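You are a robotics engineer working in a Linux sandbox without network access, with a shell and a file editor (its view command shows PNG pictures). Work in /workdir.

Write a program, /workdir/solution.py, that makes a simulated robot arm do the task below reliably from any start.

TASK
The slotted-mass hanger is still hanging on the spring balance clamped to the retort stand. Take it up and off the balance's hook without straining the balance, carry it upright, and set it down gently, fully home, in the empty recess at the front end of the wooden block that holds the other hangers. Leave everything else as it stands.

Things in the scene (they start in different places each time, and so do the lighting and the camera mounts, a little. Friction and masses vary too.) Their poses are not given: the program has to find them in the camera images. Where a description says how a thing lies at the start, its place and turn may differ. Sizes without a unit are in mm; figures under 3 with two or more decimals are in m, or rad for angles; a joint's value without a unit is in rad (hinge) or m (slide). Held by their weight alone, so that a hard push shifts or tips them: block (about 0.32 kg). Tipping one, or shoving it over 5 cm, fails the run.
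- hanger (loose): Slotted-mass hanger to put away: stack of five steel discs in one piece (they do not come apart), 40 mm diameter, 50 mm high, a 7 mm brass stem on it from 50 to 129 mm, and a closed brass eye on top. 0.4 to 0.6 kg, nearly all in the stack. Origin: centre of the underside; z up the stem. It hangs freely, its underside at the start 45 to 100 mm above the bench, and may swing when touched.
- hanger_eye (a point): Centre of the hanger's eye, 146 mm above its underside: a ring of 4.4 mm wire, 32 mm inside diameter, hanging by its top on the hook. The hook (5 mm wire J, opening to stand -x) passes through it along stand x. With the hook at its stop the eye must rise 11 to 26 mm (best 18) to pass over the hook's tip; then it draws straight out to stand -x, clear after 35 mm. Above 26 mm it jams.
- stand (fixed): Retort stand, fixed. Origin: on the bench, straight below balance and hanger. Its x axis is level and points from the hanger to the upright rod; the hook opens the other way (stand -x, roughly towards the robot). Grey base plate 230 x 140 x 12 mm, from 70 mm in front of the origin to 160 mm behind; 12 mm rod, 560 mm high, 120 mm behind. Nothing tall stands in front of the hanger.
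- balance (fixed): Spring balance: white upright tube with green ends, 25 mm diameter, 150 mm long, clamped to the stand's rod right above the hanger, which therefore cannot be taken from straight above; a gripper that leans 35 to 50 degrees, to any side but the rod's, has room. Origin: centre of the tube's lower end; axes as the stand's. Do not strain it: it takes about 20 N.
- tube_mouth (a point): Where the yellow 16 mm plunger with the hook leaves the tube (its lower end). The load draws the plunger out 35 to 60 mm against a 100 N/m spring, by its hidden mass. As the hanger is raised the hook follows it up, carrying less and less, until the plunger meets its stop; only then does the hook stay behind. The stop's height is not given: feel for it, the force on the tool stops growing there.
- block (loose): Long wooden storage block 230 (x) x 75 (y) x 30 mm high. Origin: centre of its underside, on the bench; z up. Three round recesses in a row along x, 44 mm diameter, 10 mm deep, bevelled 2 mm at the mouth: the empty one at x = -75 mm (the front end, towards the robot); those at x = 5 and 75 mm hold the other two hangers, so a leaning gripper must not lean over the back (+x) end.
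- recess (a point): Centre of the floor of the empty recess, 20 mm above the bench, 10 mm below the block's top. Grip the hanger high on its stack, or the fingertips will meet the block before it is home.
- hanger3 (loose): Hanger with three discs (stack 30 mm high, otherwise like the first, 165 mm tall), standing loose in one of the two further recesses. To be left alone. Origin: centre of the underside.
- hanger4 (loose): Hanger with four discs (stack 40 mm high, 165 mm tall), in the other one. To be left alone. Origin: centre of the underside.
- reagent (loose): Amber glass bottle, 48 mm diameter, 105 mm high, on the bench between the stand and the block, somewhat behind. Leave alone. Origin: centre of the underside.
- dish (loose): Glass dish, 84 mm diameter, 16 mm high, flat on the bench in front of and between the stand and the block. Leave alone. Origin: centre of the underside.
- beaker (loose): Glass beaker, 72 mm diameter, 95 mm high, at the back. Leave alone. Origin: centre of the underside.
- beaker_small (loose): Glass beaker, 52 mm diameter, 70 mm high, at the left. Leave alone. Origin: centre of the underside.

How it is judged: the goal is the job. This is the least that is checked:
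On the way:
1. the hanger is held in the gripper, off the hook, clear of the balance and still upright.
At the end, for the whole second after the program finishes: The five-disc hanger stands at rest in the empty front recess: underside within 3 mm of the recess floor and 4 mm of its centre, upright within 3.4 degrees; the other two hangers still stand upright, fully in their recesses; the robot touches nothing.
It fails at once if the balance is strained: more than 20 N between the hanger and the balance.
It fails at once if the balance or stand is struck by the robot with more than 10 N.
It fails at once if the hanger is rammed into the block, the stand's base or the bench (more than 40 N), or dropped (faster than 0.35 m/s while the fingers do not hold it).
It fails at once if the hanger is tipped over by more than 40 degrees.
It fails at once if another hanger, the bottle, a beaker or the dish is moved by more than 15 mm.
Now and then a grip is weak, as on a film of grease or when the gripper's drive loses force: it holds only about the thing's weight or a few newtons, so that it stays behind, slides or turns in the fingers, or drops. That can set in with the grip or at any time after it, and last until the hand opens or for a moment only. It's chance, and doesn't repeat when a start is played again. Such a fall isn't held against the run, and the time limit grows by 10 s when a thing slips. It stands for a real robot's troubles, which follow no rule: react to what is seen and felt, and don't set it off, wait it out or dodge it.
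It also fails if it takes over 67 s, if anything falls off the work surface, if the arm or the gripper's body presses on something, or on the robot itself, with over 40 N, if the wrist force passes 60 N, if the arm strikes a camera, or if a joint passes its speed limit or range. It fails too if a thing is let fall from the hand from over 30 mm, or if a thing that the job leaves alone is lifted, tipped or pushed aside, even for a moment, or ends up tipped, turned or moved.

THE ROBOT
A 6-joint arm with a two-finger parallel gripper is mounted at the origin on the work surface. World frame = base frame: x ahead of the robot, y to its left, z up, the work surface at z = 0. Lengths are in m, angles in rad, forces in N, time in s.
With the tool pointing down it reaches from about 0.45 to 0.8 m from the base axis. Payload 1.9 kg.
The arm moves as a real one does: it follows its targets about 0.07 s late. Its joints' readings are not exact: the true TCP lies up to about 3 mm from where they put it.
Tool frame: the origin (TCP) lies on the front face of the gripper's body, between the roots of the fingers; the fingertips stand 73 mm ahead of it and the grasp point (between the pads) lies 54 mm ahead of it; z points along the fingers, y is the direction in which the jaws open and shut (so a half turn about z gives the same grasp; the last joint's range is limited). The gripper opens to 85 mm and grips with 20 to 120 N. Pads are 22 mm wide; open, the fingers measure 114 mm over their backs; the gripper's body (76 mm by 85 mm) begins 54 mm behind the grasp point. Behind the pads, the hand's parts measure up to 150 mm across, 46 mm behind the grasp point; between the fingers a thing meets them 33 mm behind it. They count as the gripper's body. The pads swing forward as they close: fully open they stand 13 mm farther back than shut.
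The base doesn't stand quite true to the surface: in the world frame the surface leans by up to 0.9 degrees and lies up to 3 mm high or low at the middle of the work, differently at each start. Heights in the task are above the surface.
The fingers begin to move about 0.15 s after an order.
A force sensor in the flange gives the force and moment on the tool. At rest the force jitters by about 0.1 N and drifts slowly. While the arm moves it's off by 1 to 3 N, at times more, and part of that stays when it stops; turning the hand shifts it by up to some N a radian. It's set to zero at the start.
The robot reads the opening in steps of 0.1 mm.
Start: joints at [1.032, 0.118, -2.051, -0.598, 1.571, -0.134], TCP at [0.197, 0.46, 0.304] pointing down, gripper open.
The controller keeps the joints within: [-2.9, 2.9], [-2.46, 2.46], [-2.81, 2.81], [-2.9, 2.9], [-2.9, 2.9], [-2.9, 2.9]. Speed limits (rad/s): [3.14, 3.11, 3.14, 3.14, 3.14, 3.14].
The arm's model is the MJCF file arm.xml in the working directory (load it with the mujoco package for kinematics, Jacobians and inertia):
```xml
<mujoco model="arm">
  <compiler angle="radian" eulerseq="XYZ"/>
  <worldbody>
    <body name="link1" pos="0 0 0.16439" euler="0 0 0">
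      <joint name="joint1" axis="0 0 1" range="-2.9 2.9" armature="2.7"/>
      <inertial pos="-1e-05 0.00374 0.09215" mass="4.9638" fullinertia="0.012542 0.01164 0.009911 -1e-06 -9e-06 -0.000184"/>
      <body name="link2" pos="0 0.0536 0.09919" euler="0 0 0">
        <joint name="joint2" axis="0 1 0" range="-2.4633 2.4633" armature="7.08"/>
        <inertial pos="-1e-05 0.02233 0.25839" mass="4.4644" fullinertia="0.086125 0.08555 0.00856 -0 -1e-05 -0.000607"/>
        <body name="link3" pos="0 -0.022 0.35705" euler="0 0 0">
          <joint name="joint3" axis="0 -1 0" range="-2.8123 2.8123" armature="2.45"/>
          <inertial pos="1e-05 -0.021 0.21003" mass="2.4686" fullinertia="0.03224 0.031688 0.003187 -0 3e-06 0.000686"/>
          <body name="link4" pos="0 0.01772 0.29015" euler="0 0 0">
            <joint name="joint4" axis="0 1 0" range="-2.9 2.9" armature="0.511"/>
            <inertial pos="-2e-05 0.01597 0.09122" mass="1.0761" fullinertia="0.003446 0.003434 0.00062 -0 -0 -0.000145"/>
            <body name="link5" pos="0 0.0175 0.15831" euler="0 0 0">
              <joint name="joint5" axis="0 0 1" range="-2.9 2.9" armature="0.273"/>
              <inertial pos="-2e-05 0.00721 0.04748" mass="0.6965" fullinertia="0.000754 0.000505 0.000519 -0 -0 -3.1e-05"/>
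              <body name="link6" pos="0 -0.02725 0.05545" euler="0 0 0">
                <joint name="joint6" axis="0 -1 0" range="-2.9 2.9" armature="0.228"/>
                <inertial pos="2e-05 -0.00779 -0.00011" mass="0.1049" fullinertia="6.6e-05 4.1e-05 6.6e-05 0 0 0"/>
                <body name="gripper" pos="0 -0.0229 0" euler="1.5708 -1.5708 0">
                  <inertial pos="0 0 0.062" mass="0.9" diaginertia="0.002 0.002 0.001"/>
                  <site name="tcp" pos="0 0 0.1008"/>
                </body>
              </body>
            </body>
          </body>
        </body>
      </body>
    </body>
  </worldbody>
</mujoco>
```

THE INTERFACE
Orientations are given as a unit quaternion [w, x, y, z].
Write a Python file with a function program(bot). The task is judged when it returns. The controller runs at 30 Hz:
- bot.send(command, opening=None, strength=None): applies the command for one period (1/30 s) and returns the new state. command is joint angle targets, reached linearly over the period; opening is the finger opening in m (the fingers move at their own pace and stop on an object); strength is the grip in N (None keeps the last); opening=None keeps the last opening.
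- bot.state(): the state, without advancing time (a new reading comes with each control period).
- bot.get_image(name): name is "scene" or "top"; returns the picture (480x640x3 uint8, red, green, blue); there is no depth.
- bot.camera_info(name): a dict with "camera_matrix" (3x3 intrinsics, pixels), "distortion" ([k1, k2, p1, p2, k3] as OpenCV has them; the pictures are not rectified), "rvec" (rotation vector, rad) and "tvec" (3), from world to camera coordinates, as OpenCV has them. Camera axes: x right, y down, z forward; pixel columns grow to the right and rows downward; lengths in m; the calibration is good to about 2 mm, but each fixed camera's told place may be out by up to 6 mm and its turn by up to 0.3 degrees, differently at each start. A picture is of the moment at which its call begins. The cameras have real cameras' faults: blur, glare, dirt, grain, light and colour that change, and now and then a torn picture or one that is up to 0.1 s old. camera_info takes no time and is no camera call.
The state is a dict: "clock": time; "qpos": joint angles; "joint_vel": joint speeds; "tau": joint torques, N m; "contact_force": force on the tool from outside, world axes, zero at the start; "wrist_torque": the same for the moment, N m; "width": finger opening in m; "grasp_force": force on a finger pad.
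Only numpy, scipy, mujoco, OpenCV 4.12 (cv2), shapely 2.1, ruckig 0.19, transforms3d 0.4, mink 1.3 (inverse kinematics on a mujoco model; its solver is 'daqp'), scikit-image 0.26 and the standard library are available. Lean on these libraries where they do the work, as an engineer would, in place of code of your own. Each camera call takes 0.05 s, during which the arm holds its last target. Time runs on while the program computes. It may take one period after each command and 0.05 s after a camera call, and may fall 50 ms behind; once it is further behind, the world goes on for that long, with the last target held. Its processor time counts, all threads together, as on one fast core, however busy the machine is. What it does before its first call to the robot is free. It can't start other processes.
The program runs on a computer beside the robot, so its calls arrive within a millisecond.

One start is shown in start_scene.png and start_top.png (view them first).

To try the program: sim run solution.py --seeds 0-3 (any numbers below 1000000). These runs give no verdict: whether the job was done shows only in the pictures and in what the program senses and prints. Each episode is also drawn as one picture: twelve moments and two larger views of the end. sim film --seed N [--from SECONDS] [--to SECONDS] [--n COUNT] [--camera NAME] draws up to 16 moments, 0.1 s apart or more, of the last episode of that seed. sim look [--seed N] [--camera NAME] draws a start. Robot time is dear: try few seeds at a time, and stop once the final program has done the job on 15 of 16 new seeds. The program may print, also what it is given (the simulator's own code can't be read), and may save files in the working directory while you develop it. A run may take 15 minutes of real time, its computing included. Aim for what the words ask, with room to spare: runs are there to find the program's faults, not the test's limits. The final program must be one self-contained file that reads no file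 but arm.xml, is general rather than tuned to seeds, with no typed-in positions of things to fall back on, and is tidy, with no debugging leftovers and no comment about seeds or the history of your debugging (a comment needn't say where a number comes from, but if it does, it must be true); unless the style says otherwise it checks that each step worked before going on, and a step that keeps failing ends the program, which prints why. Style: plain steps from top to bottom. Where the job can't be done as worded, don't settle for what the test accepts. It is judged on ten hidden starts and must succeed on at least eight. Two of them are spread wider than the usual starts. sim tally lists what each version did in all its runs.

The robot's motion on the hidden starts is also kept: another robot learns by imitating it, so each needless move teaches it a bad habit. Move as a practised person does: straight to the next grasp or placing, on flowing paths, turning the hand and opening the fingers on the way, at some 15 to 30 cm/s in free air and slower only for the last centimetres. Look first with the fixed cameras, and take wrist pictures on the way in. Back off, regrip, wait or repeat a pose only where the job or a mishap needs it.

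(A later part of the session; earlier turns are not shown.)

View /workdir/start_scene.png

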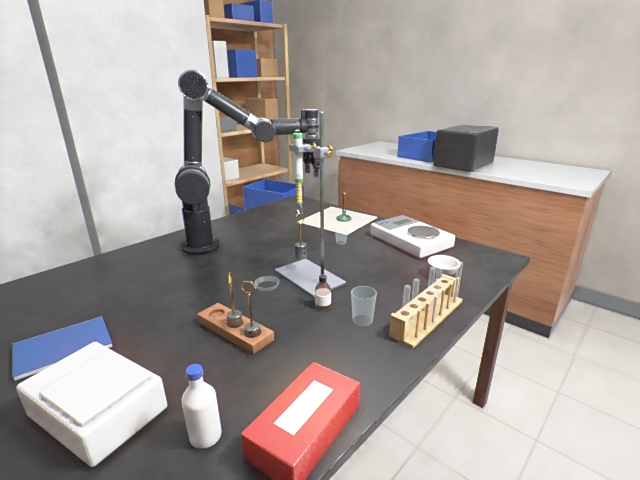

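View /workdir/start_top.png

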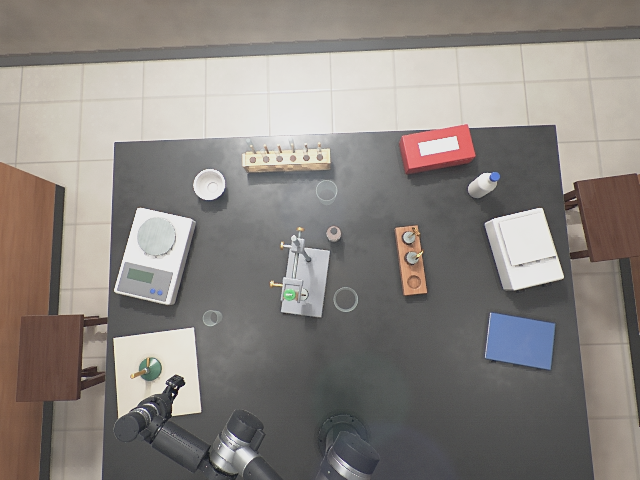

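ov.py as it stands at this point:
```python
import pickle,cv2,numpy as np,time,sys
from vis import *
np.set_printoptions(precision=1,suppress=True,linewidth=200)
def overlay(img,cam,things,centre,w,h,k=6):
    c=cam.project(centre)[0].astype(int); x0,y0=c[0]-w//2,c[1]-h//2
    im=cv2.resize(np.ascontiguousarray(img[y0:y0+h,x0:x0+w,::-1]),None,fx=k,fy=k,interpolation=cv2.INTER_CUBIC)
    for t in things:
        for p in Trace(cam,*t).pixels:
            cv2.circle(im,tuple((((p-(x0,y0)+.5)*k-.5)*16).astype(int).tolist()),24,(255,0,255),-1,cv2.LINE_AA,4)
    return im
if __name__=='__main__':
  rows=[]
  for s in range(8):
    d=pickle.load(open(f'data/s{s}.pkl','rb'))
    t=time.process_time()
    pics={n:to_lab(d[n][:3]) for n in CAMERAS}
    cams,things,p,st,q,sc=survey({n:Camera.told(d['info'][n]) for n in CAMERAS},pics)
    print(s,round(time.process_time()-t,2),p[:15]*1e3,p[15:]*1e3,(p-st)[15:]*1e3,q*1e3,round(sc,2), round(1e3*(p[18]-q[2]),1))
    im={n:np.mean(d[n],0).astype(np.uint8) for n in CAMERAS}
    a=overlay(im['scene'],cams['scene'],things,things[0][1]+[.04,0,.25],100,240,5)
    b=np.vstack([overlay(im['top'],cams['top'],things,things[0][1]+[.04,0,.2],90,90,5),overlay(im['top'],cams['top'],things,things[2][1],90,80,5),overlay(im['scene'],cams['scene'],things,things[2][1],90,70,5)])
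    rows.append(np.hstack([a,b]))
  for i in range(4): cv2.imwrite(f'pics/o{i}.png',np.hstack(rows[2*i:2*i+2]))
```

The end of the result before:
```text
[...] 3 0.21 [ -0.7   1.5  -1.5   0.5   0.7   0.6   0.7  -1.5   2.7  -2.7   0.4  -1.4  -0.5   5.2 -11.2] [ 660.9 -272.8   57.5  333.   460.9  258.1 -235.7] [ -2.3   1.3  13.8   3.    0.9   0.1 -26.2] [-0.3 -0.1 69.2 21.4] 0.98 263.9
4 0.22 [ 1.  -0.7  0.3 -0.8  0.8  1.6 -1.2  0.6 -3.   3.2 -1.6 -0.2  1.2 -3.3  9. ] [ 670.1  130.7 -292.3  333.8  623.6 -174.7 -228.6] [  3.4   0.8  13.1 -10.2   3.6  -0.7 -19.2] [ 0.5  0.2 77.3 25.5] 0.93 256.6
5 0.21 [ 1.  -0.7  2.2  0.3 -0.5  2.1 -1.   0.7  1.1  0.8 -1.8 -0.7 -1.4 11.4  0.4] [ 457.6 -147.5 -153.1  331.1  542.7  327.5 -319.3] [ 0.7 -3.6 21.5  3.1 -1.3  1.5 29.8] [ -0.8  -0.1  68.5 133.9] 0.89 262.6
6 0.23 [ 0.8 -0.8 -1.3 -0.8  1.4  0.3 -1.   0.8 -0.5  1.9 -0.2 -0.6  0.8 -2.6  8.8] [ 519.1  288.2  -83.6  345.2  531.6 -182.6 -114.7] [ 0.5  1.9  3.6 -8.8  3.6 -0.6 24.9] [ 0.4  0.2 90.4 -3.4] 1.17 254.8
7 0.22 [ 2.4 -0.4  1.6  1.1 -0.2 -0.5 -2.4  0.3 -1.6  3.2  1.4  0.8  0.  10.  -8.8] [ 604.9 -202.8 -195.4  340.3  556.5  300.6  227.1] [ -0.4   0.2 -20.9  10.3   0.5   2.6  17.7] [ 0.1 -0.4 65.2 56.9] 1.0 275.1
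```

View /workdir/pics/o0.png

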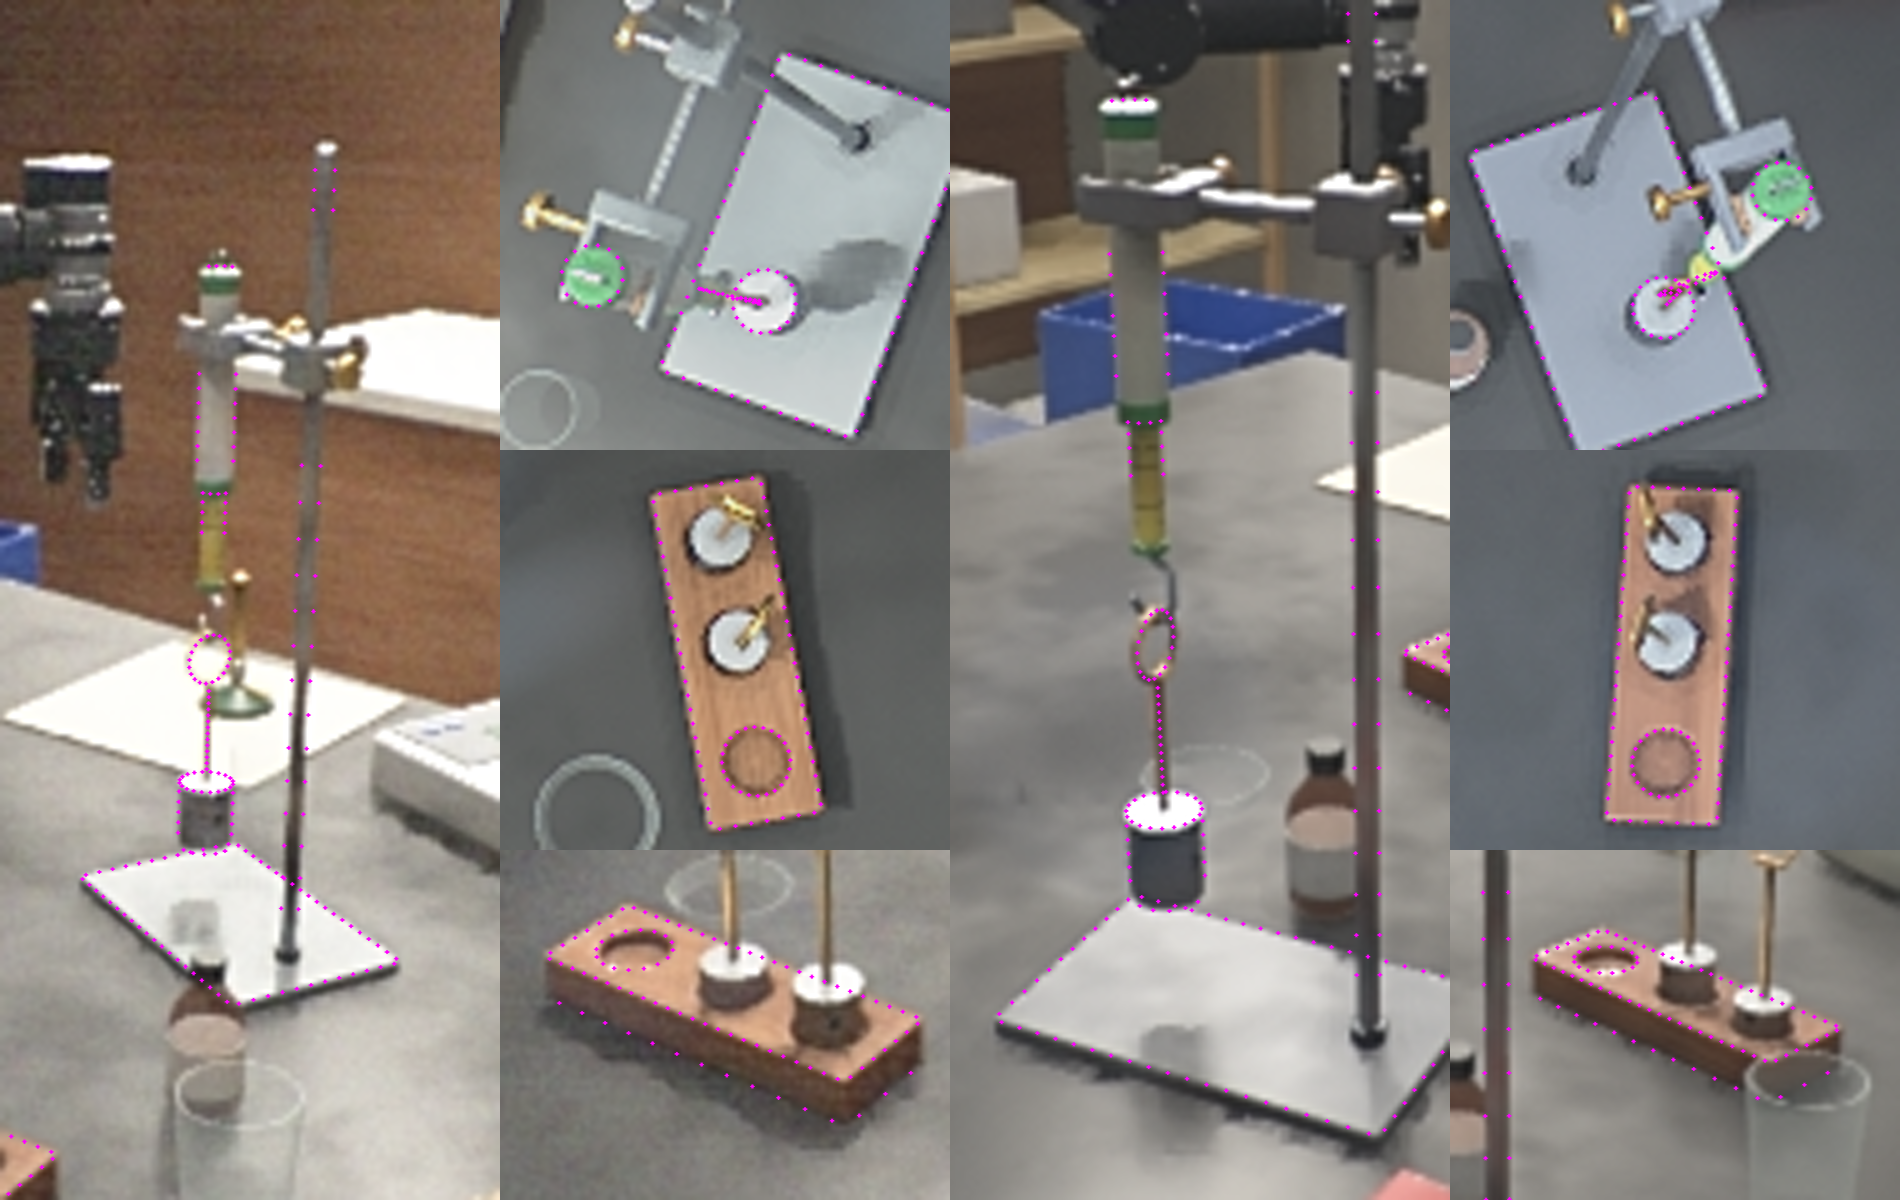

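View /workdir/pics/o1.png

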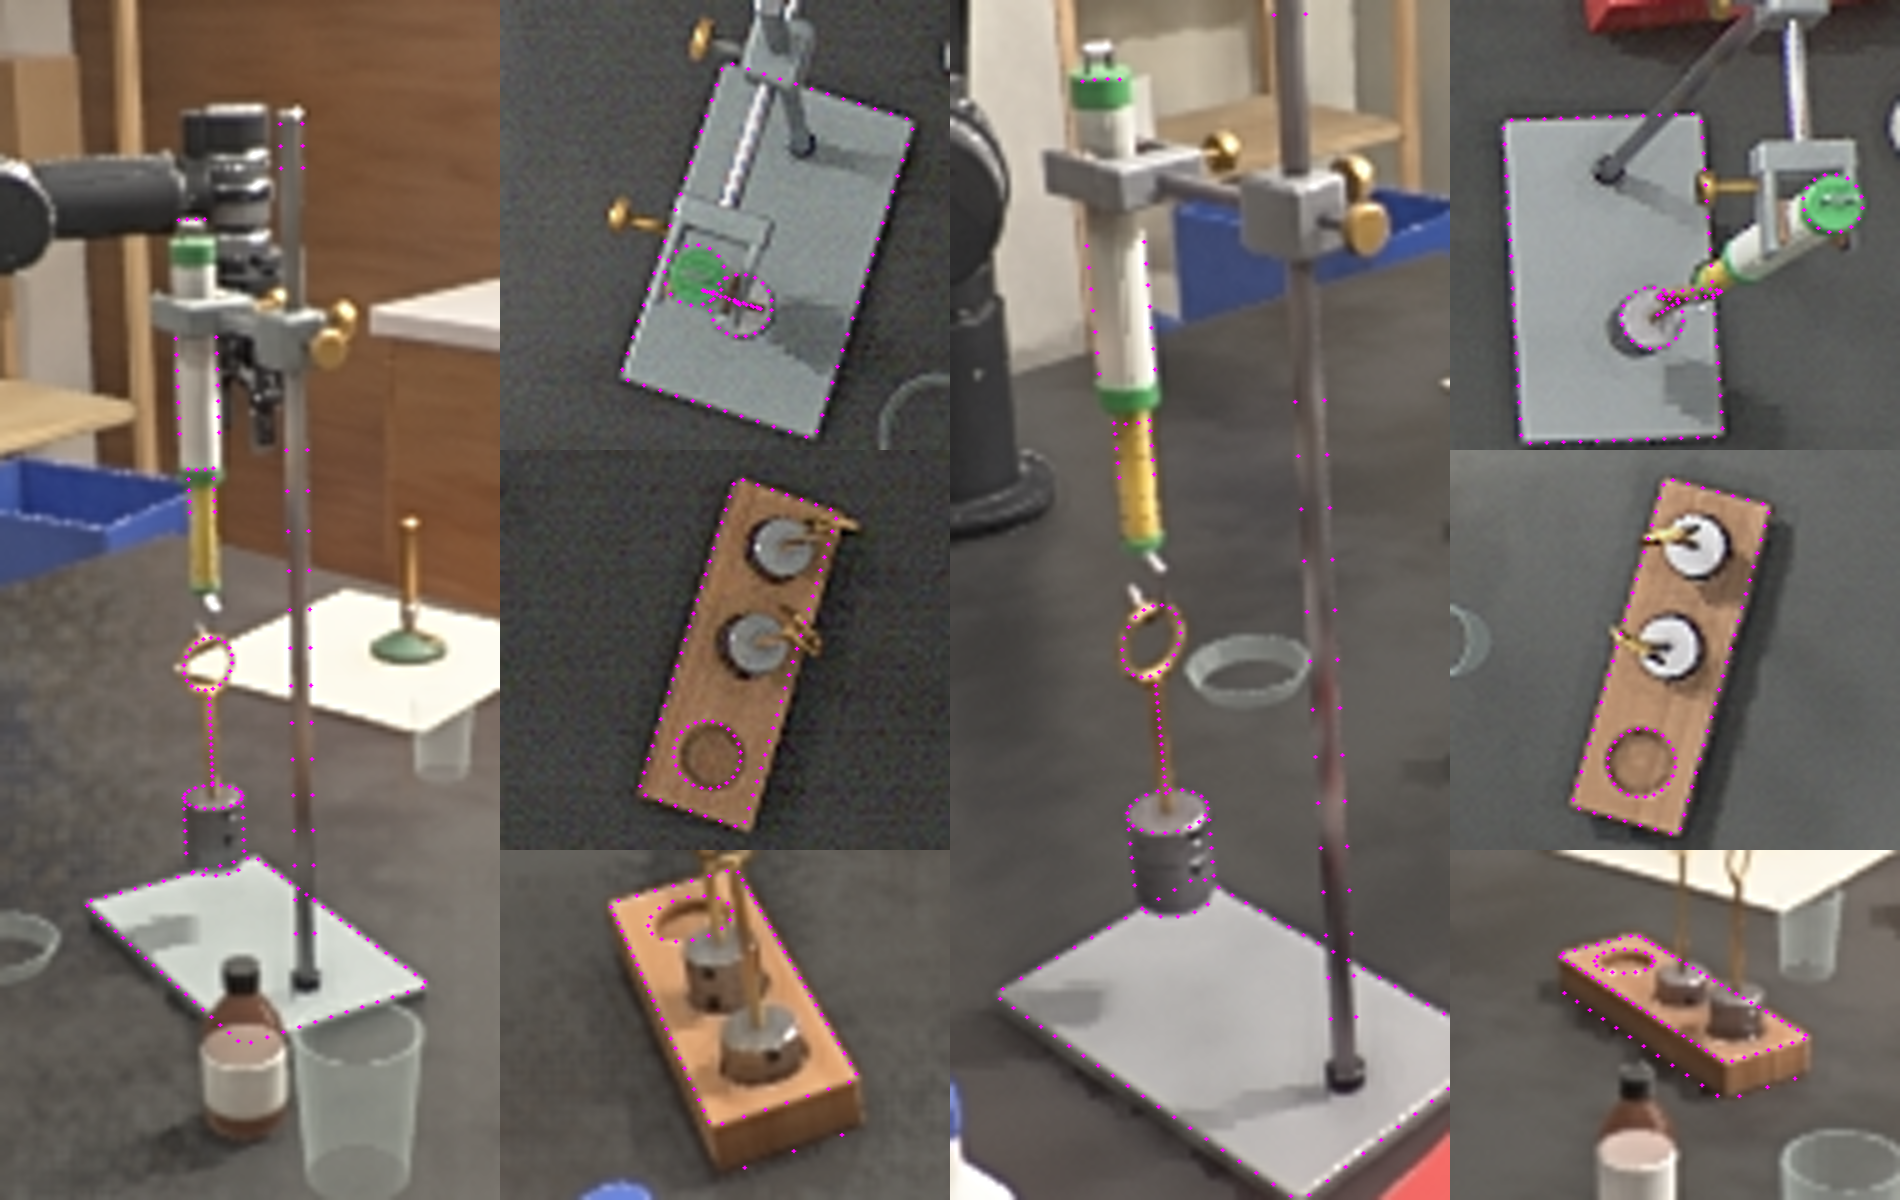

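```bash
cd /workdir; cat > gp.py <<'E'
from ov import *
from scipy.signal import find_peaks
for s in range(8):
    d=pickle.load(open(f'data/s{s}.pkl','rb'))
    pics={n:to_lab(d[n][:3]) for n in CAMERAS}
    cams,things,p,st,q,sc=survey({n:Camera.told(d['info'][n]) for n in CAMERAS},pics)
    base,R=things[0][1:]; c=cams['scene']
    tow,side=facing(c.centre-base)
    hs=np.arange(.2,.52,.0005)
    g=np.mean([sample(-pics['scene'][...,1],c.project(base+np.outer(hs,R[:,2])+.011*tow+k*side)[None])[0] for k in(-.004,0,.004)],0)
    pk,pr=find_peaks(g,prominence=6,width=1)
    cen=(pr['left_ips']+pr['right_ips'])/4+200
    print(s,round(q[2]*1e3,1),cen,cen-q[2]*1e3,pr['widths']/2,g[pk])
E
python gp.py
```

```text
0 54.1 [259.8 327.8 465.2] [205.7 273.7 411.1] [11.3 15.4 18.5] [ 7.  13.  15.6]
1 71.9 [275.1 343.8 481.8] [203.2 271.9 409.9] [11.1 14.1 12.3] [10.9 15.5 16. ]
2 53.5 [255.4 328.8 468.7] [202.  275.3 415.2] [11.2 13.2 17.2] [ 8.5 19.4 23.6]
3 69.2 [271.4 343.3 484.6] [202.2 274.1 415.4] [ 9.7 12.2 18.9] [20.6 28.4 28.7]
4 77.3 [256.9 281.2 342.3 483. ] [179.6 203.9 265.1 405.8] [12.3 11.6 12.4 17.8] [10.  10.4 17.  23.4]
5 68.5 [273.3 335.4 476.7] [204.7 266.9 408.2] [13.2 15.6 18.5] [13.  14.4 23.3]
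6 90.4 [295.8 354.1 494.  494. ] [205.4 263.7 403.6 403.6] [ 9.9 13.2 16.8 16.8] [ 5.1 15.6 19.5 19.5]
7 65.2 [267.2 334.2 474.7] [202.  269.  409.5] [ 9.5 12.7 16.8] [18.1 28.5 27.9]
```

```bash
cd /workdir; cat > arm.py <<'E'

import mink, mujoco, ruckig
from scipy.interpolate import BPoly
from scipy.signal import find_peaks
DT = 1 / 30
LEAN = np.radians(45)

class Arm:
    def __init__(self, bot):
        self.model = mujoco.MjModel.from_xml_path("arm.xml")
        self.model.site("tcp").pos[2] += 0.054
        self.solver = mink.Configuration(self.model)
        self.reader = mink.Configuration(self.model)
        self.task = mink.FrameTask("tcp", "site", position_cost=1.0, orientation_cost=0.3)
        self.bot = bot
        self.state = bot.state()
        self.solver.update(self.state["qpos"])
        self.position, self.rotation = self.measured()

    def measured(self):
        self.reader.update(self.state["qpos"])
        pose = self.reader.get_transform_frame_to_world("tcp", "site")
        return pose.translation(), pose.rotation().as_matrix()

    def step(self, position=None, rotation=None, **grip):
        if position is not None: self.position = position
        if rotation is not None: self.rotation = rotation
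        self.task.set_target(mink.SE3.from_rotation_and_translation(mink.SO3.from_matrix(self.rotation), self.position))
        for _ in range(2):
            self.solver.integrate_inplace(mink.solve_ik(self.solver, [self.task], DT, "daqp", damping=1e-6), DT)
        self.state = self.bot.send(self.solver.q, **grip)

    def hold(self, seconds, **grip):
        f=[]
        for _ in range(round(seconds/DT)):
            self.step(**grip); f.append(self.state['contact_force'])
        return np.mean(f,0)

    def path(self, points, rotation=None, speed=0.25, acc=0.6):
        curve = BPoly(np.array([self.position, *points])[:, None], [0, 1])
        u = np.linspace(0, 1, 200)
        length = np.r_[0, np.cumsum(np.linalg.norm(np.diff(curve(u), axis=0), axis=1))]
        first = self.rotation
        swing = np.zeros(3) if rotation is None else Rotation.from_matrix(rotation @ first.T).as_rotvec()
        plan, profile = ruckig.InputParameter(1), ruckig.Trajectory(1)
        plan.target_position, plan.max_velocity = [length[-1]], [speed]
        plan.max_acceleration, plan.max_jerk = [acc], [3.0]
        ruckig.Ruckig(1).calculate(plan, profile)
        for t in np.arange(DT, profile.duration + DT, DT):
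            s = profile.at_time(min(t, profile.duration))[0][0]
            k = min(s / length[-1] / 0.8, 1)
            self.step(curve(np.interp(s, length, u)), turn(swing * k * k * (3 - 2 * k)) @ first)
            yield s

def leaning(point, side):
    back = heading(np.arctan2(point[1], point[0]) + np.pi - side * np.radians(62))
    z = -back * np.sin(LEAN) - Z * np.cos(LEAN)
    y = -side * np.cross(Z, back)
    return np.c_[np.cross(y, z), y, z]

def rings(c,pic,base,R):
    tow,side=facing(c.centre-base)
    hs=np.arange(.2,.52,.0005)
    g=np.mean([sample(-pic[...,1],c.project(base+np.outer(hs,R[:,2])+.011*tow+k*side)[None])[0] for k in(-.004,0,.004)],0)
    pk,pr=find_peaks(g,prominence=6,width=1)
    return (pr['left_ips']+pr['right_ips'])/4e3+.2

def job(bot):
    arm=Arm(bot)
    def look(n=2):
        f={c:[] for c in CAMERAS}
        for _ in range(n):
            for c in CAMERAS: f[c].append(bot.get_image(c))
        return {c:to_lab(f[c]) for c in CAMERAS}
    pics=look(3)
    cams,(stand,tube,block,hanger),p,st,q,sc=survey({n:Camera.told(bot.camera_info(n)) for n in CAMERAS},pics)
    r=rings(cams['scene'],pics['scene'],*stand[1:]); gap=r[-1]-.1405-q[2]-.2035
    recess=block[1]+block[2]@RECESS
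    side=np.sign(recess[1]-hanger[1][1])
    grasp=hanger[1]+.039*Z; R=leaning(grasp,side)
    print(grasp,recess,gap, R[:,1]@arm.rotation[:,1])
    pre=grasp-.17*R[:,2]
    bot.mark('approach')
    for _ in arm.path([pre*(1,1,0)+.26*Z-.05*unit(grasp*(1,1,0)),pre,grasp],R,acc=.4): pass
    bot.mark('at'); f0=arm.hold(.4); look()
    bot.mark('close'); arm.hold(1.0,opening=0,strength=20); f1=arm.hold(.3); print('closed',arm.state['width'],f1-f0,(f1-f0)@R[:,1]); look()
    arm.hold(.4,strength=60); print(arm.hold(.2)-f0)
    bot.mark('lift')
    for _ in arm.path([grasp+gap*Z],speed=.03,acc=.2):
        if abs(arm.state['contact_force'][2]-f0[2])>12: print('jam');break
    bot.mark('top'); f2=arm.hold(.5); look(); print(f2-f0)
    bot.mark('out')
    for _ in arm.path([arm.position-.05*stand[2][:,0]],speed=.05):
        if np.linalg.norm(arm.state['contact_force']-f2)>6: print('jam2');return
    bot.mark('carry')
    hover=recess+(.039+.025)*Z; hi=max(arm.position[2],.19)
    for _ in arm.path([arm.position*(1,1,0)+hi*Z-.03*stand[2][:,0],hover*(1,1,0)+hi*Z-.05*block[2][:,0],hover*(1,1,0)+hi*Z,hover],leaning(hover,side)): pass
    bot.mark('hover'); f3=arm.hold(.4); look(3)
    bot.mark('down')
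    for _ in arm.path([hover-.033*Z],speed=.015,acc=.2):
        if arm.state['contact_force'][2]-f3[2]>7: print('touch',arm.measured()[0]-recess);break
    bot.mark('touch'); arm.hold(.3); look()
    arm.hold(.7,opening=.06)
    for _ in arm.path([arm.position-.08*arm.rotation[:,2]]): pass
    look()
E
cat > logger.py <<'E'

class _Log:
    def __init__(s,bot): s.b=bot; s.S=[]; s.I=[]; s.M=[]; s.C=[]
    def send(s,c,**k):
        r=s.b.send(c,**k); s.S.append(r); s.C.append(np.array(c)); return r
    def state(s): return s.b.state()
    def camera_info(s,n): return s.b.camera_info(n)
    def get_image(s,n):
        st=s.b.state(); im=s.b.get_image(n); s.I.append((n,st,im)); return im
    def mark(s,m): s.M.append((m,s.b.state()['clock']))
def program(bot):
    import pickle
    L=_Log(bot)
    try: job(L)
    finally:
        info={n:bot.camera_info(n) for n in CAMERAS}
        key='%d'%(abs(info['top']['tvec'][0])*1e7); print('log',key)
        pickle.dump(dict(S=L.S,I=L.I,M=L.M,C=L.C,info=info),open('data/r%s.pkl'%key,'wb'))
E
cat vis.py arm.py logger.py > t1.py; sim run t1.py --seeds 0-1
```

```text
seed 0: ran (18.91 s, 0.34 s of it while the program computed)
  peaks (forces smoothed over 0.04 s; joint_speed as a share of its limit): {'wrist_N': 9.86, 'joint_speed': 0.39}
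  printed:
    [0.4949631  0.29713791 0.09715707] [ 0.5005191  -0.12053719  0.02070601] 0.0678971429937559 0.8974913929513422
    closed 0.039497 [-0.60866997 -0.08276561  0.1390297 ] -0.6121473227066263
    [-0.92724258 -0.28003762  0.04447095]
    [ 0.32508847  0.02788346 -5.18328103]
    touch [ 4.20175224e-04 -7.97722838e-07  4.87034962e-02]
    log 238444
seed 1: ran (19.95 s, 0.28 s of it while the program computed)
  peaks (forces smoothed over 0.04 s; joint_speed as a share of its limit): {'wrist_N': 6.3, 'joint_speed': 0.3}
  printed:
    [ 0.63843226 -0.17337415  0.10788241] [0.49797368 0.2406604  0.02015711] 0.06637753404080879 0.8090169066174353
    closed 0.039243 [ 0.13954618 -0.18543495  0.30463007] 0.09496956747106346
    [0.61783844 0.16873157 0.45214231]
    [-0.31011925 -0.15644834 -5.28363805]
    touch [ 3.89579448e-04 -5.05410934e-05  4.89421232e-02]
    log 481151
seed 0 drawn, picture: /workdir/pics/film_10_0.png
seed 1 drawn, picture: /workdir/pics/film_10_1.png
2 run
```

```bash
cd /workdir; python -c "import matplotlib; print(matplotlib.__version__)"; cat > pl.py <<'E'
import pickle,sys,numpy as np,cv2,mujoco
m=mujoco.MjModel.from_xml_path('arm.xml');dd=mujoco.MjData(m)
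def fk(q):
    dd.qpos[:]=q;mujoco.mj_kinematics(m,dd);R=dd.site_xmat[0].reshape(3,3).copy();return dd.site_xpos[0]+.054*R[:,2],R
def panel(t,Y,M,title,W=1700,H=230):
    im=np.full((H,W,3),255,np.uint8);lo,hi=Y.min(),Y.max()+1e-9
    fx=lambda x:(50+(x-t[0])/(t[-1]-t[0])*(W-60));fy=lambda y:(H-10-(y-lo)/(hi-lo)*(H-25))
    st=10**np.floor(np.log10((hi-lo)/2.5)); st*= (1 if (hi-lo)/st<12 else 2)
    for y in np.arange(np.ceil(lo/st)*st,hi,st):
        cv2.line(im,(50,int(fy(y))),(W,int(fy(y))),(225,)*3);cv2.putText(im,'%g'%round(y,4),(2,int(fy(y))+4),0,.4,(0,0,0))
    for x in range(int(t[0])+1,int(t[-1])+1): cv2.putText(im,str(x),(int(fx(x)),H-2),0,.35,(0,0,0))
    for n,x in M: cv2.line(im,(int(fx(x)),0),(int(fx(x)),H),(170,)*3);cv2.putText(im,n,(int(fx(x)),24),0,.4,(0,0,0))
    for y,c in zip(Y.T,[(0,0,255),(0,160,0),(255,0,0)]): cv2.polylines(im,[np.c_[fx(t),fy(y)].astype(np.int32)],0,c,1,cv2.LINE_AA)
    cv2.putText(im,title,(55,12),0,.5,(0,0,0));return im
if __name__=='__main__':
  out=[]
  for k in sys.argv[1:]:
    d=pickle.load(open(f'data/r{k}.pkl','rb'));S=d['S'];g=lambda n:np.array([s[n] for s in S]);t=g('clock')
    P=np.array([fk(q)[0] for q in g('qpos')]);C=np.array([fk(q)[0] for q in d['C']])
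    out+=[panel(t,g('contact_force'),d['M'],k+' F',H=300),panel(t,g('wrist_torque'),d['M'],'T',H=160),panel(t,np.clip((P-C)*1e3,-4,4),d['M'],'err',H=130),panel(t,np.c_[g('width')*1e3,g('grasp_force'),P[:,2]*500],d['M'],'w,gf,z/2',H=160)]
  cv2.imwrite('pics/p.png',np.vstack(out))
E
python pl.py 238444 481151
```

View /workdir/pics/p.png

View /workdir/pics/film_10_0.png

```text
Traceback (most recent call last):
  File "<string>", line 1, in <module>
    import matplotlib; print(matplotlib.__version__)
    ^^^^^^^^^^^^^^^^^
ModuleNotFoundError: No module named 'matplotlib'
```

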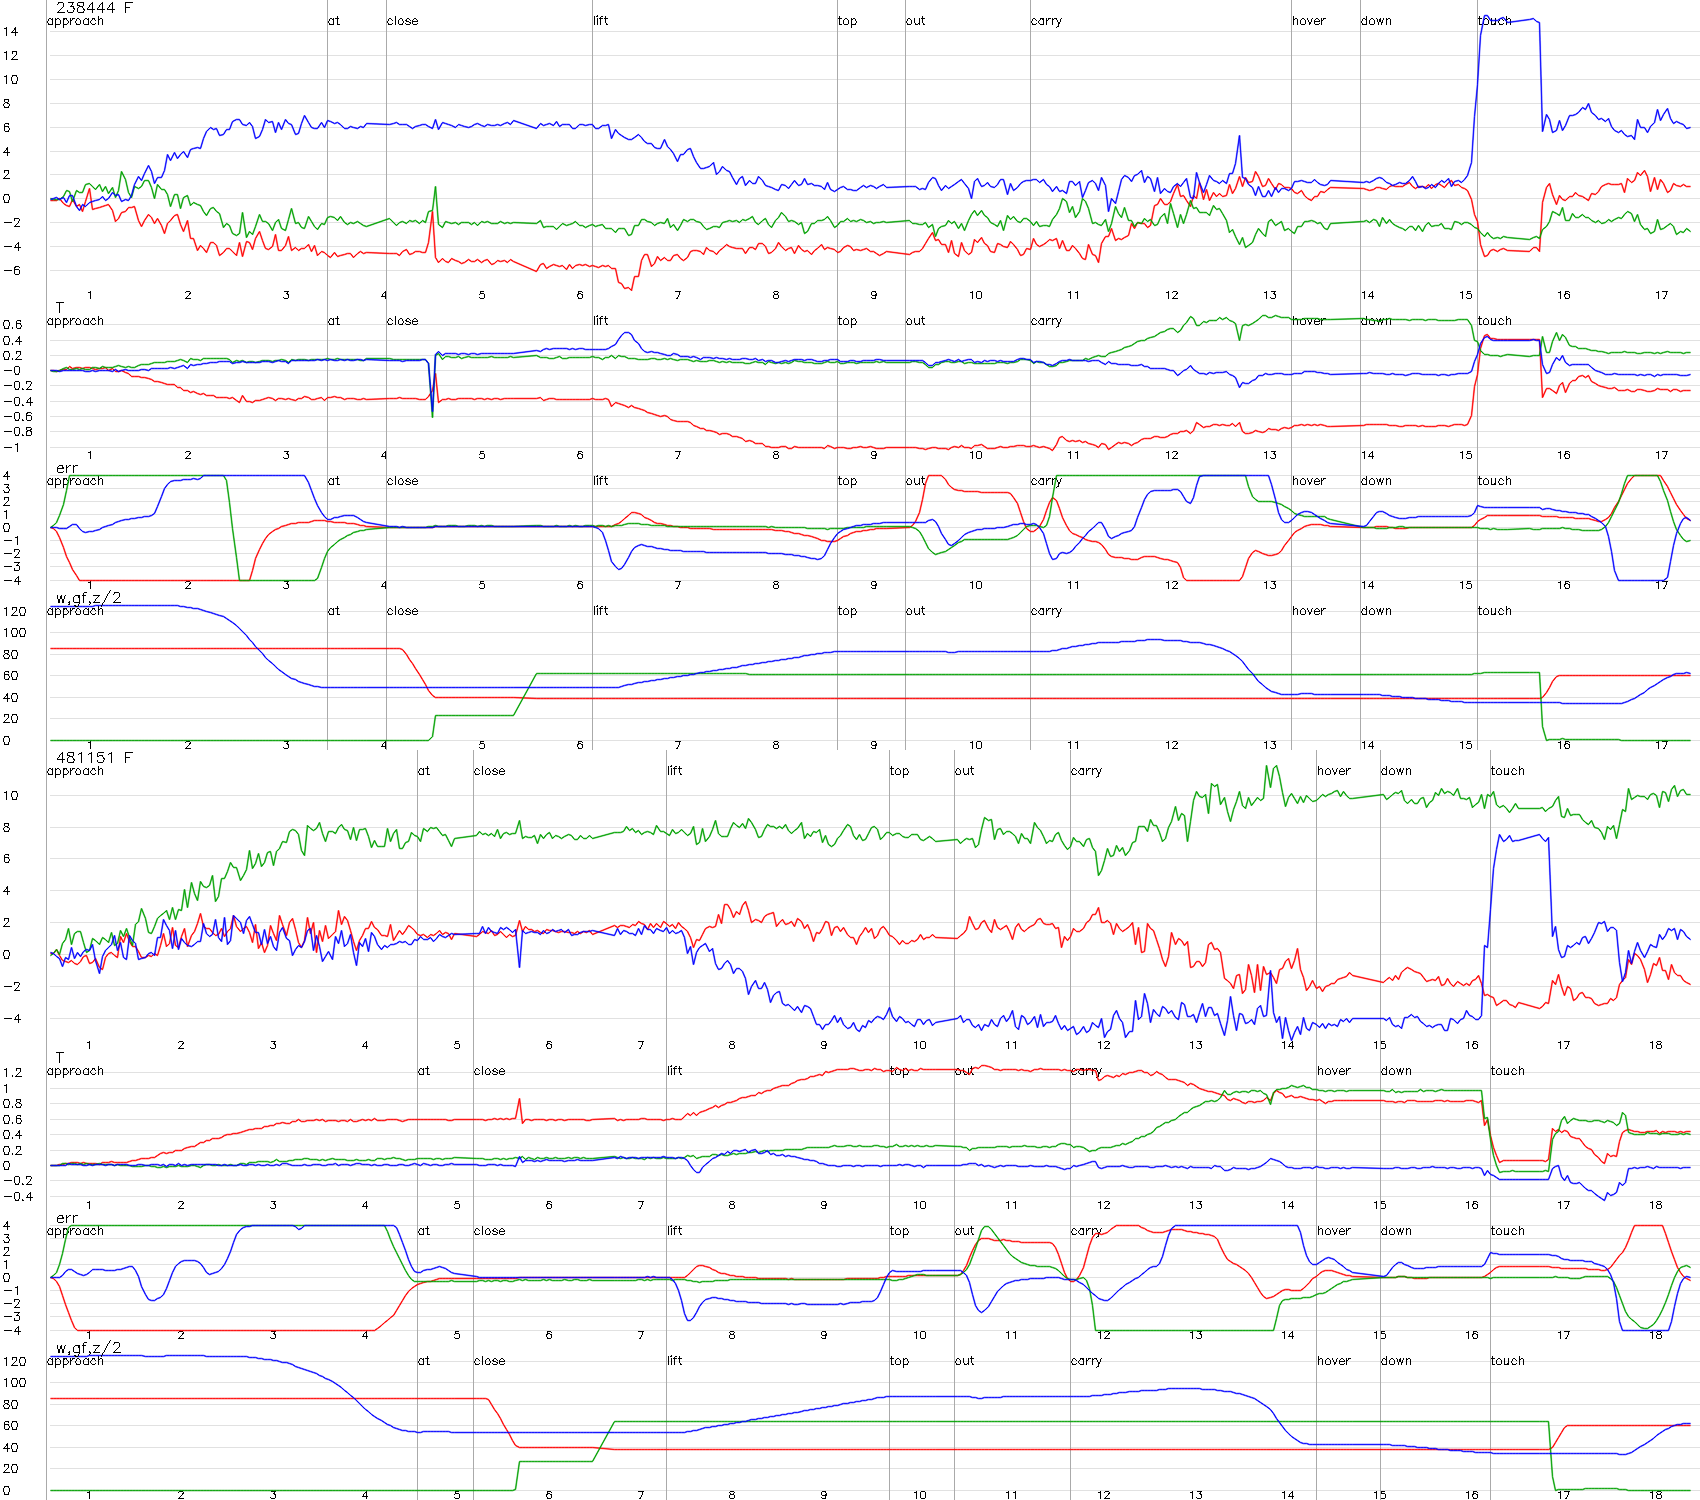

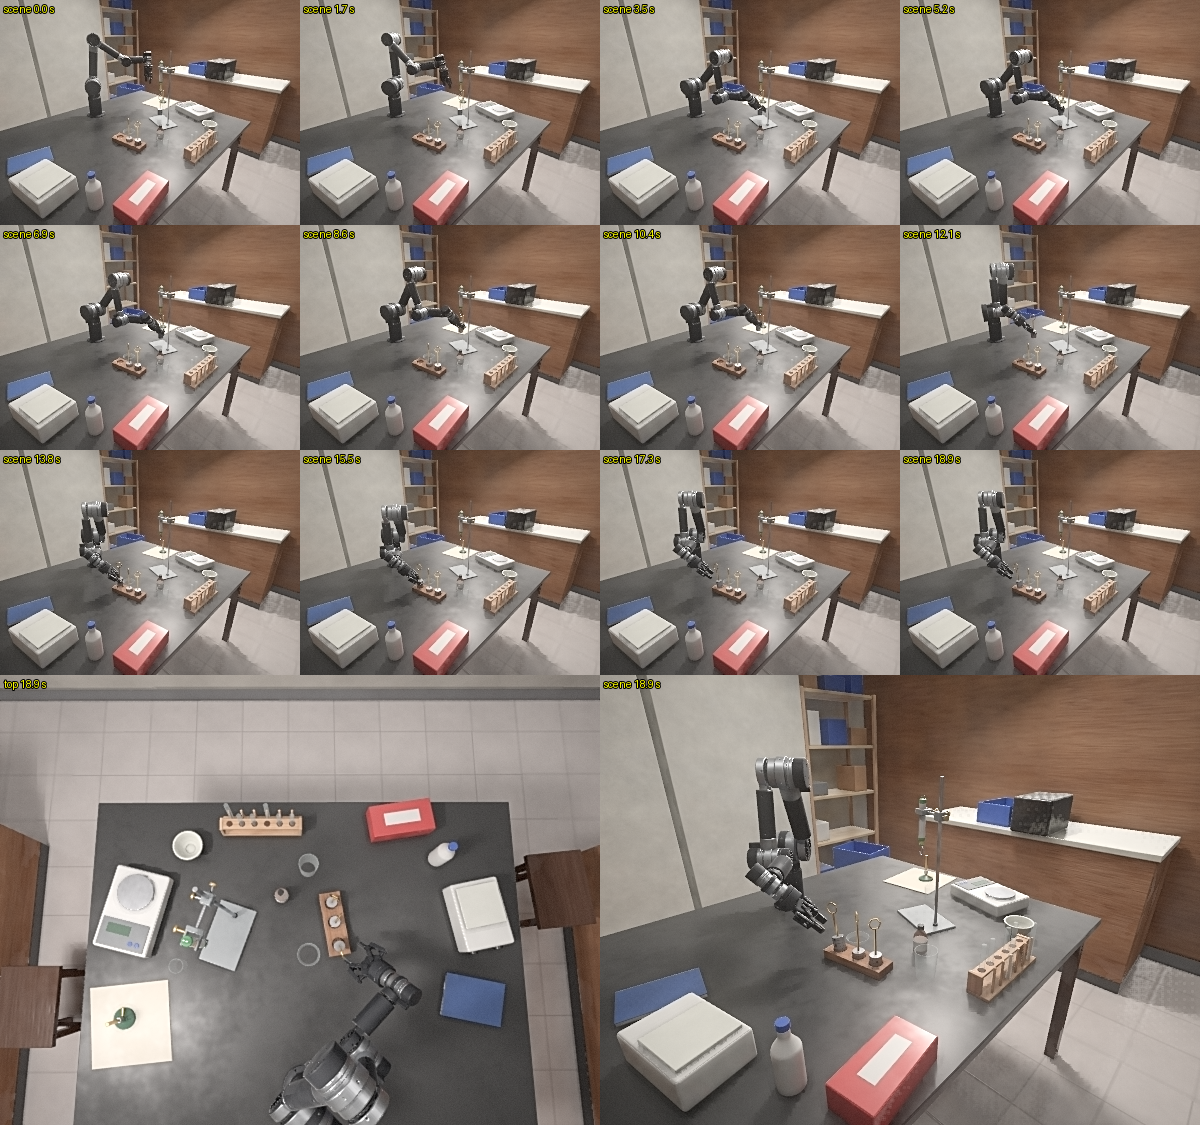

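```bash
cd /workdir; cat > tr.py <<'E'
from ov import *
from pl import fk
def load(k):
    d=pickle.load(open(f'data/r{k}.pkl','rb'));G=[];last=-9
    for n,st,im in d['I']:
        if st['clock']-last>.075: G.append(dict(top=[],scene=[],st=st))
        G[-1][n].append(im);last=st['clock']
    return d,G
def locate(cams,pics,pos,R,reach):
    shifts=grid(reach,.002,3);score=0
    for n in CAMERAS:
        tr=Trace(cams[n],hanger_outline,pos,R)
        px=cams[n].project(pos+.1*Z+np.vstack([0*Z,shifts]));px=px[1:]-px[0]
        r=np.ceil(np.abs(px).max());g=grid(r,.5,2);m=tr.match(pics[n],g).reshape(int(4*r+1),-1).astype(np.float32)
        score=score+sample(m,((px+r)*2)[None])[0]
    p=pos+shifts[score.argmax()]
    def hl(q): return cams,[(hanger_outline,p+q[:3],turn(q[3:])@R)]
    q=fit(hl,np.zeros(6),np.array([.004,.004,.004,.015,.015,.1]),pics,(2,1.5))
    return hl(q)[1][0],score.max(),q[3:]
if __name__=='__main__':
  rows=[]
  for k in sys.argv[1:]:
    d,G=load(k)
    L=lambda g:{n:to_lab(g[n]) for n in CAMERAS}
    cams,th,*_=survey({n:Camera.told(d['info'][n]) for n in CAMERAS},L(G[0]))
    R0=fk(G[1]['st']['qpos'])[1];rec=th[2][1]+th[2][2]@RECESS;a=[];b=[]
    for g in G[1:]:
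        p,R=fk(g['st']['qpos']);pos=p-.039*Z
        if g is G[-1]: pos=rec;
        t=time.process_time();h,sc,w=locate(cams,L(g),pos,R@R0.T@th[3][2],.012)
        print(k,round(g['st']['clock'],1),(h[1]-pos)*1e3,'jaw',round((h[1]-pos)@R[:,1]*1e3,1),np.degrees(w),round(sc,2),(h[1]-rec)*1e3,round(time.process_time()-t,2))
        a.append(overlay(g['scene'][0],cams['scene'],[h],pos+.1*Z,52,90,6));b.append(overlay(g['top'][0],cams['top'],[h],pos+.1*Z,52,45,6))
    rows+=[np.hstack(a),np.hstack(b)]
  cv2.imwrite('pics/t.png',np.vstack(rows))
E
python tr.py 238444 481151
```

View /workdir/pics/t.png

```text
238444 3.9 [-0.7  0.2  2. ] jaw -0.6 [-0.   0.3  0.5] 0.98 [ -6.1 417.7  39.8] 0.06
238444 5.4 [4.  0.7 2. ] jaw 4.1 [ 0.1 -0.6 -2.3] 0.91 [ -1.4 418.5  39.5] 0.05
238444 9.2 [4.9 0.7 3. ] jaw 5.0 [ 0.  -0.7 -1.7] 0.84 [ -0.7 418.4 108.7] 0.06
238444 13.7 [ 3.  -1.5  0.5] jaw 3.2 [-0.9 -0.3 -1. ] 0.95 [ 3.1 -0.9 25.8] 0.06
238444 15.5 [ 3.3 -1.   1.2] jaw 3.1 [-0.8 -0.4 -3. ] 0.94 [ 4.2 -1.1 10.8] 0.06
238444 17.4 [-9.1  0.6  4.7] jaw -7.1 [ 0.8 -0.6  0.4] 0.68 [-9.1  0.6  4.7] 0.06
481151 5.0 [ 0.3 -0.4 -0.4] jaw 0.2 [0.2 0.2 0.5] 1.08 [ 140.6 -414.7   48.6] 0.06
481151 6.5 [ 0.6  0.  -0.4] jaw 0.6 [0.4 0.1 0.7] 1.0 [ 141.1 -414.2   48.4] 0.06
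481151 10.2 [ 0.4  0.3 -0.3] jaw 0.5 [ 0.2 -0.1 -2.7] 1.0 [ 141.  -413.6  115.3] 0.06
481151 14.8 [ 3.3  3.6 -0.2] jaw 4.9 [0.3 0.4 0.5] 1.07 [ 3.4  3.5 25.2] 0.06
481151 16.6 [ 3.7  3.7 -0.4] jaw 5.2 [0.3 0.3 1. ] 1.01 [4.5 3.8 9.4] 0.05
481151 18.4 [ 1.8  2.4 -0.5] jaw 3.0 [ 0.  -0.  -4.6] 1.2 [ 1.8  2.4 -0.5] 0.05
```

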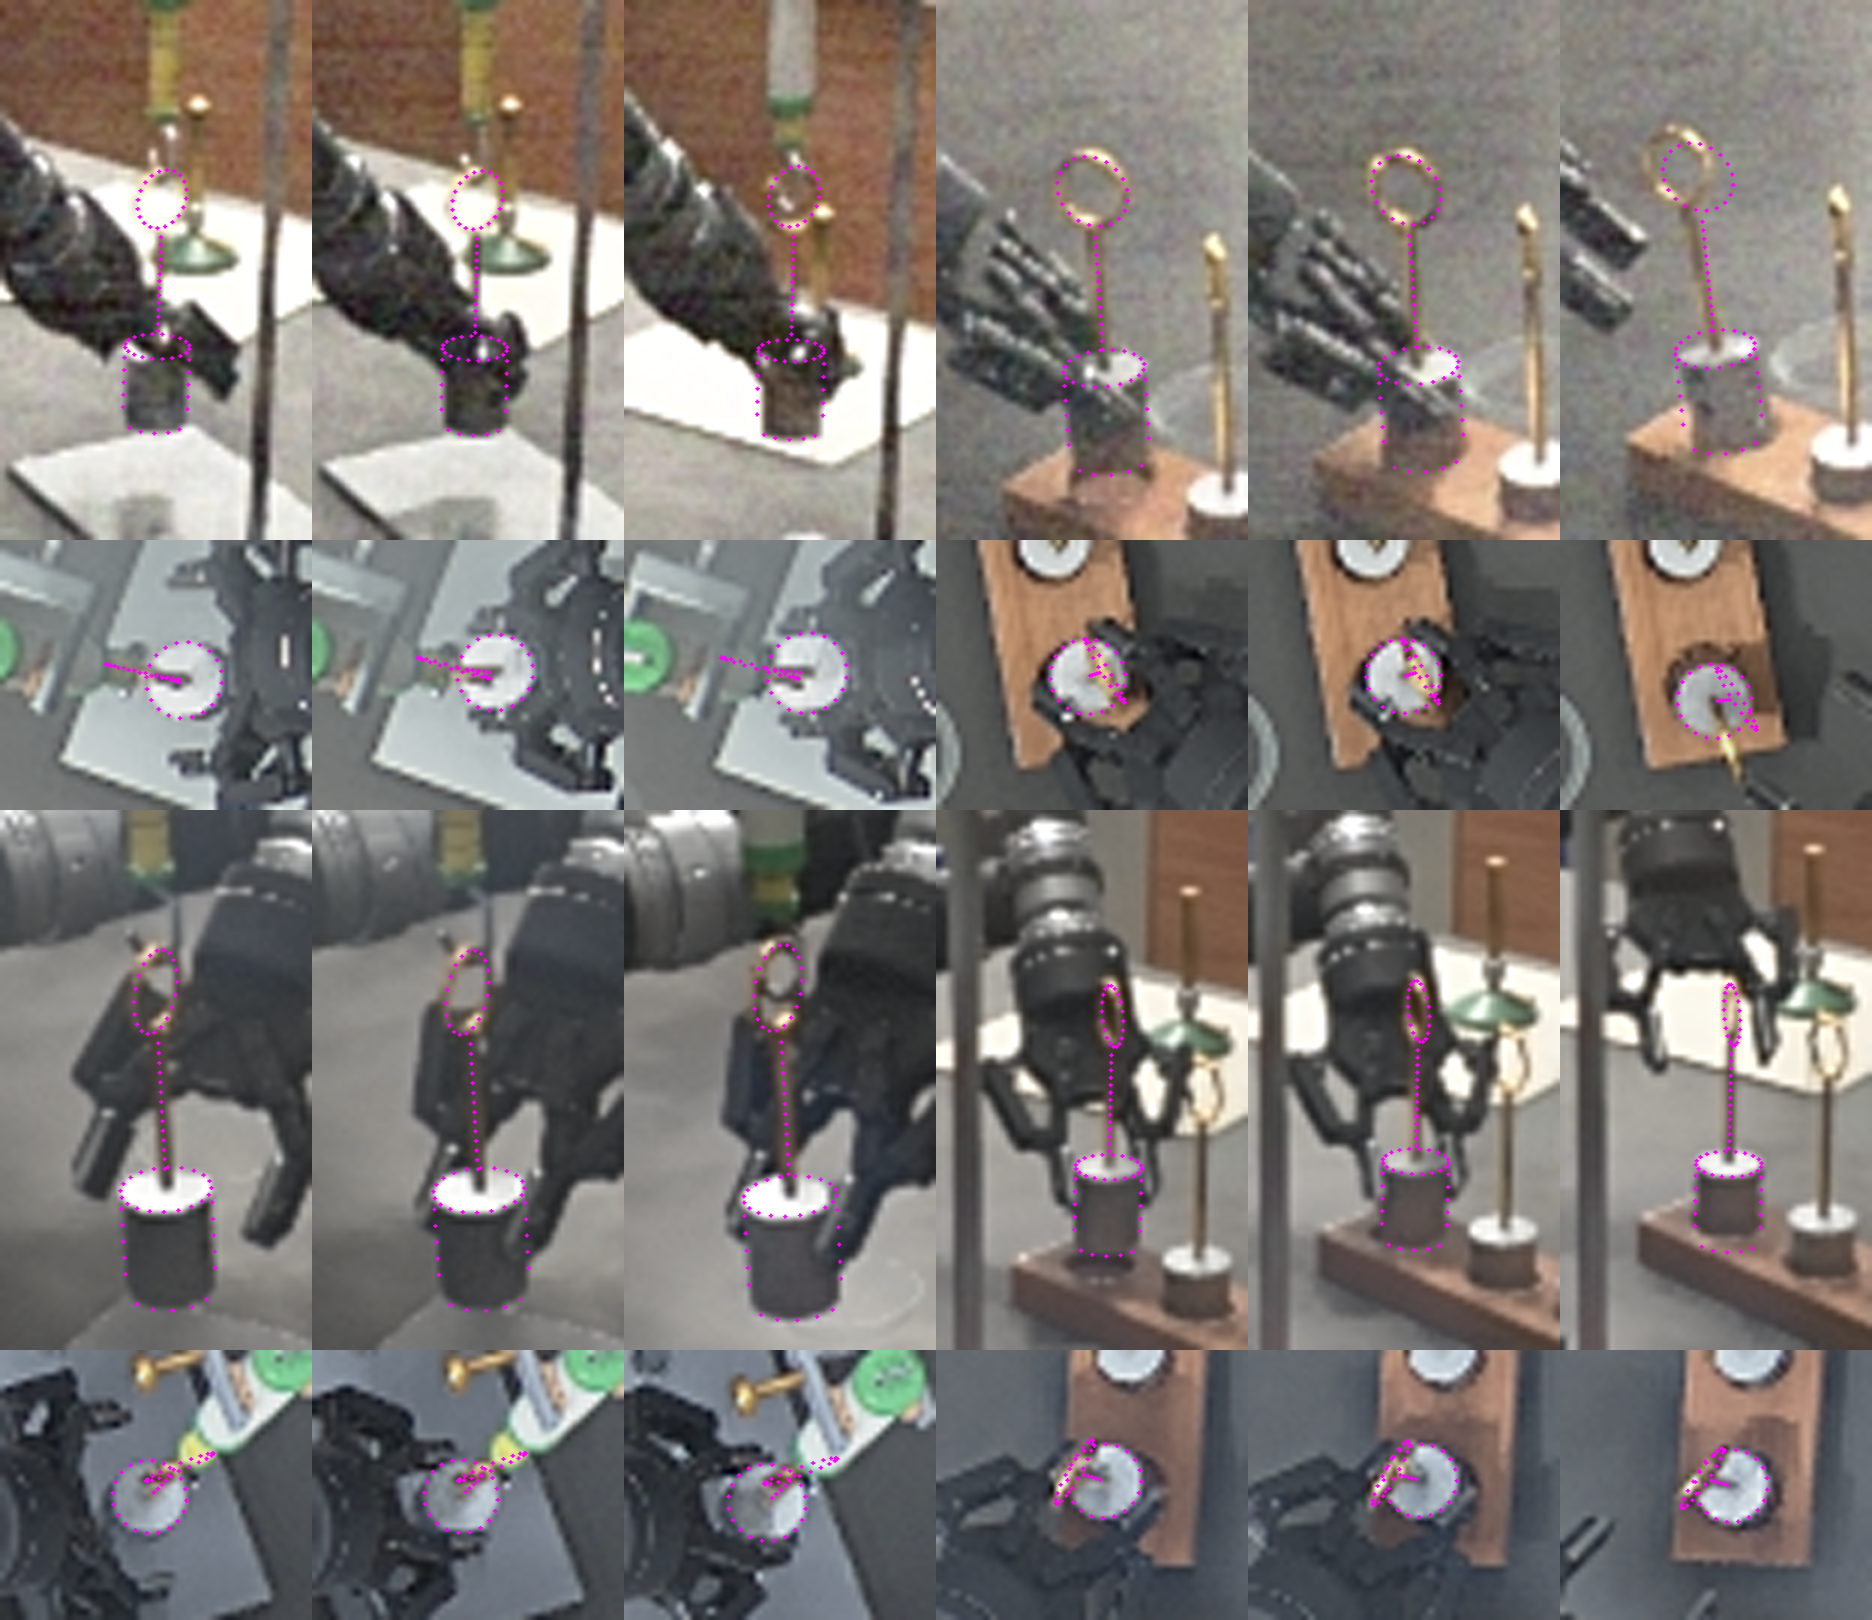

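```bash
cd /workdir; cat > kn.py <<'E'
from pl import *
for k in sys.argv[1:]:
    d=pickle.load(open(f'data/r{k}.pkl','rb'));M=dict(d['M']);S=[s for s in d['S'] if M['lift']<s['clock']<M['top']+.1]
    z=np.array([fk(s['qpos'])[0][2] for s in S]);z-=z[0];R=fk(S[0]['qpos'])[1]
    ax=np.cross(R[:,2]*.1548,[0,0,-1]);print(np.linalg.norm(ax))
    for name,L in (('T',np.array([s['wrist_torque']@ax/(ax@ax) for s in S])),('F',np.array([-s['contact_force'][2] for s in S]))):
        m_=z>.01;best=min((np.linalg.lstsq(np.c_[np.minimum(z,c),z*0+1][m_],L[m_])[1][0],c) for c in np.arange(.02,.066,.0005))
        c=best[1];print(k,name,c,np.linalg.lstsq(np.c_[np.minimum(z,c),z*0+1][m_],L[m_]-L[0])[0],np.sqrt(best[0]/m_.sum()))
E
python kn.py 238444 481151
```

```text
0.10944328205023623
238444 T 0.04950000000000003 [112.8425832    0.18580538] 0.1001384526408676
238444 F 0.04650000000000003 [107.74892423  -0.21535883] 0.32656944637001817
0.10942567300273706
481151 T 0.05000000000000003 [115.92582633   0.28729047] 0.08750989968970602
481151 F 0.045000000000000026 [114.30526201   0.43492947] 0.34789593156691
```

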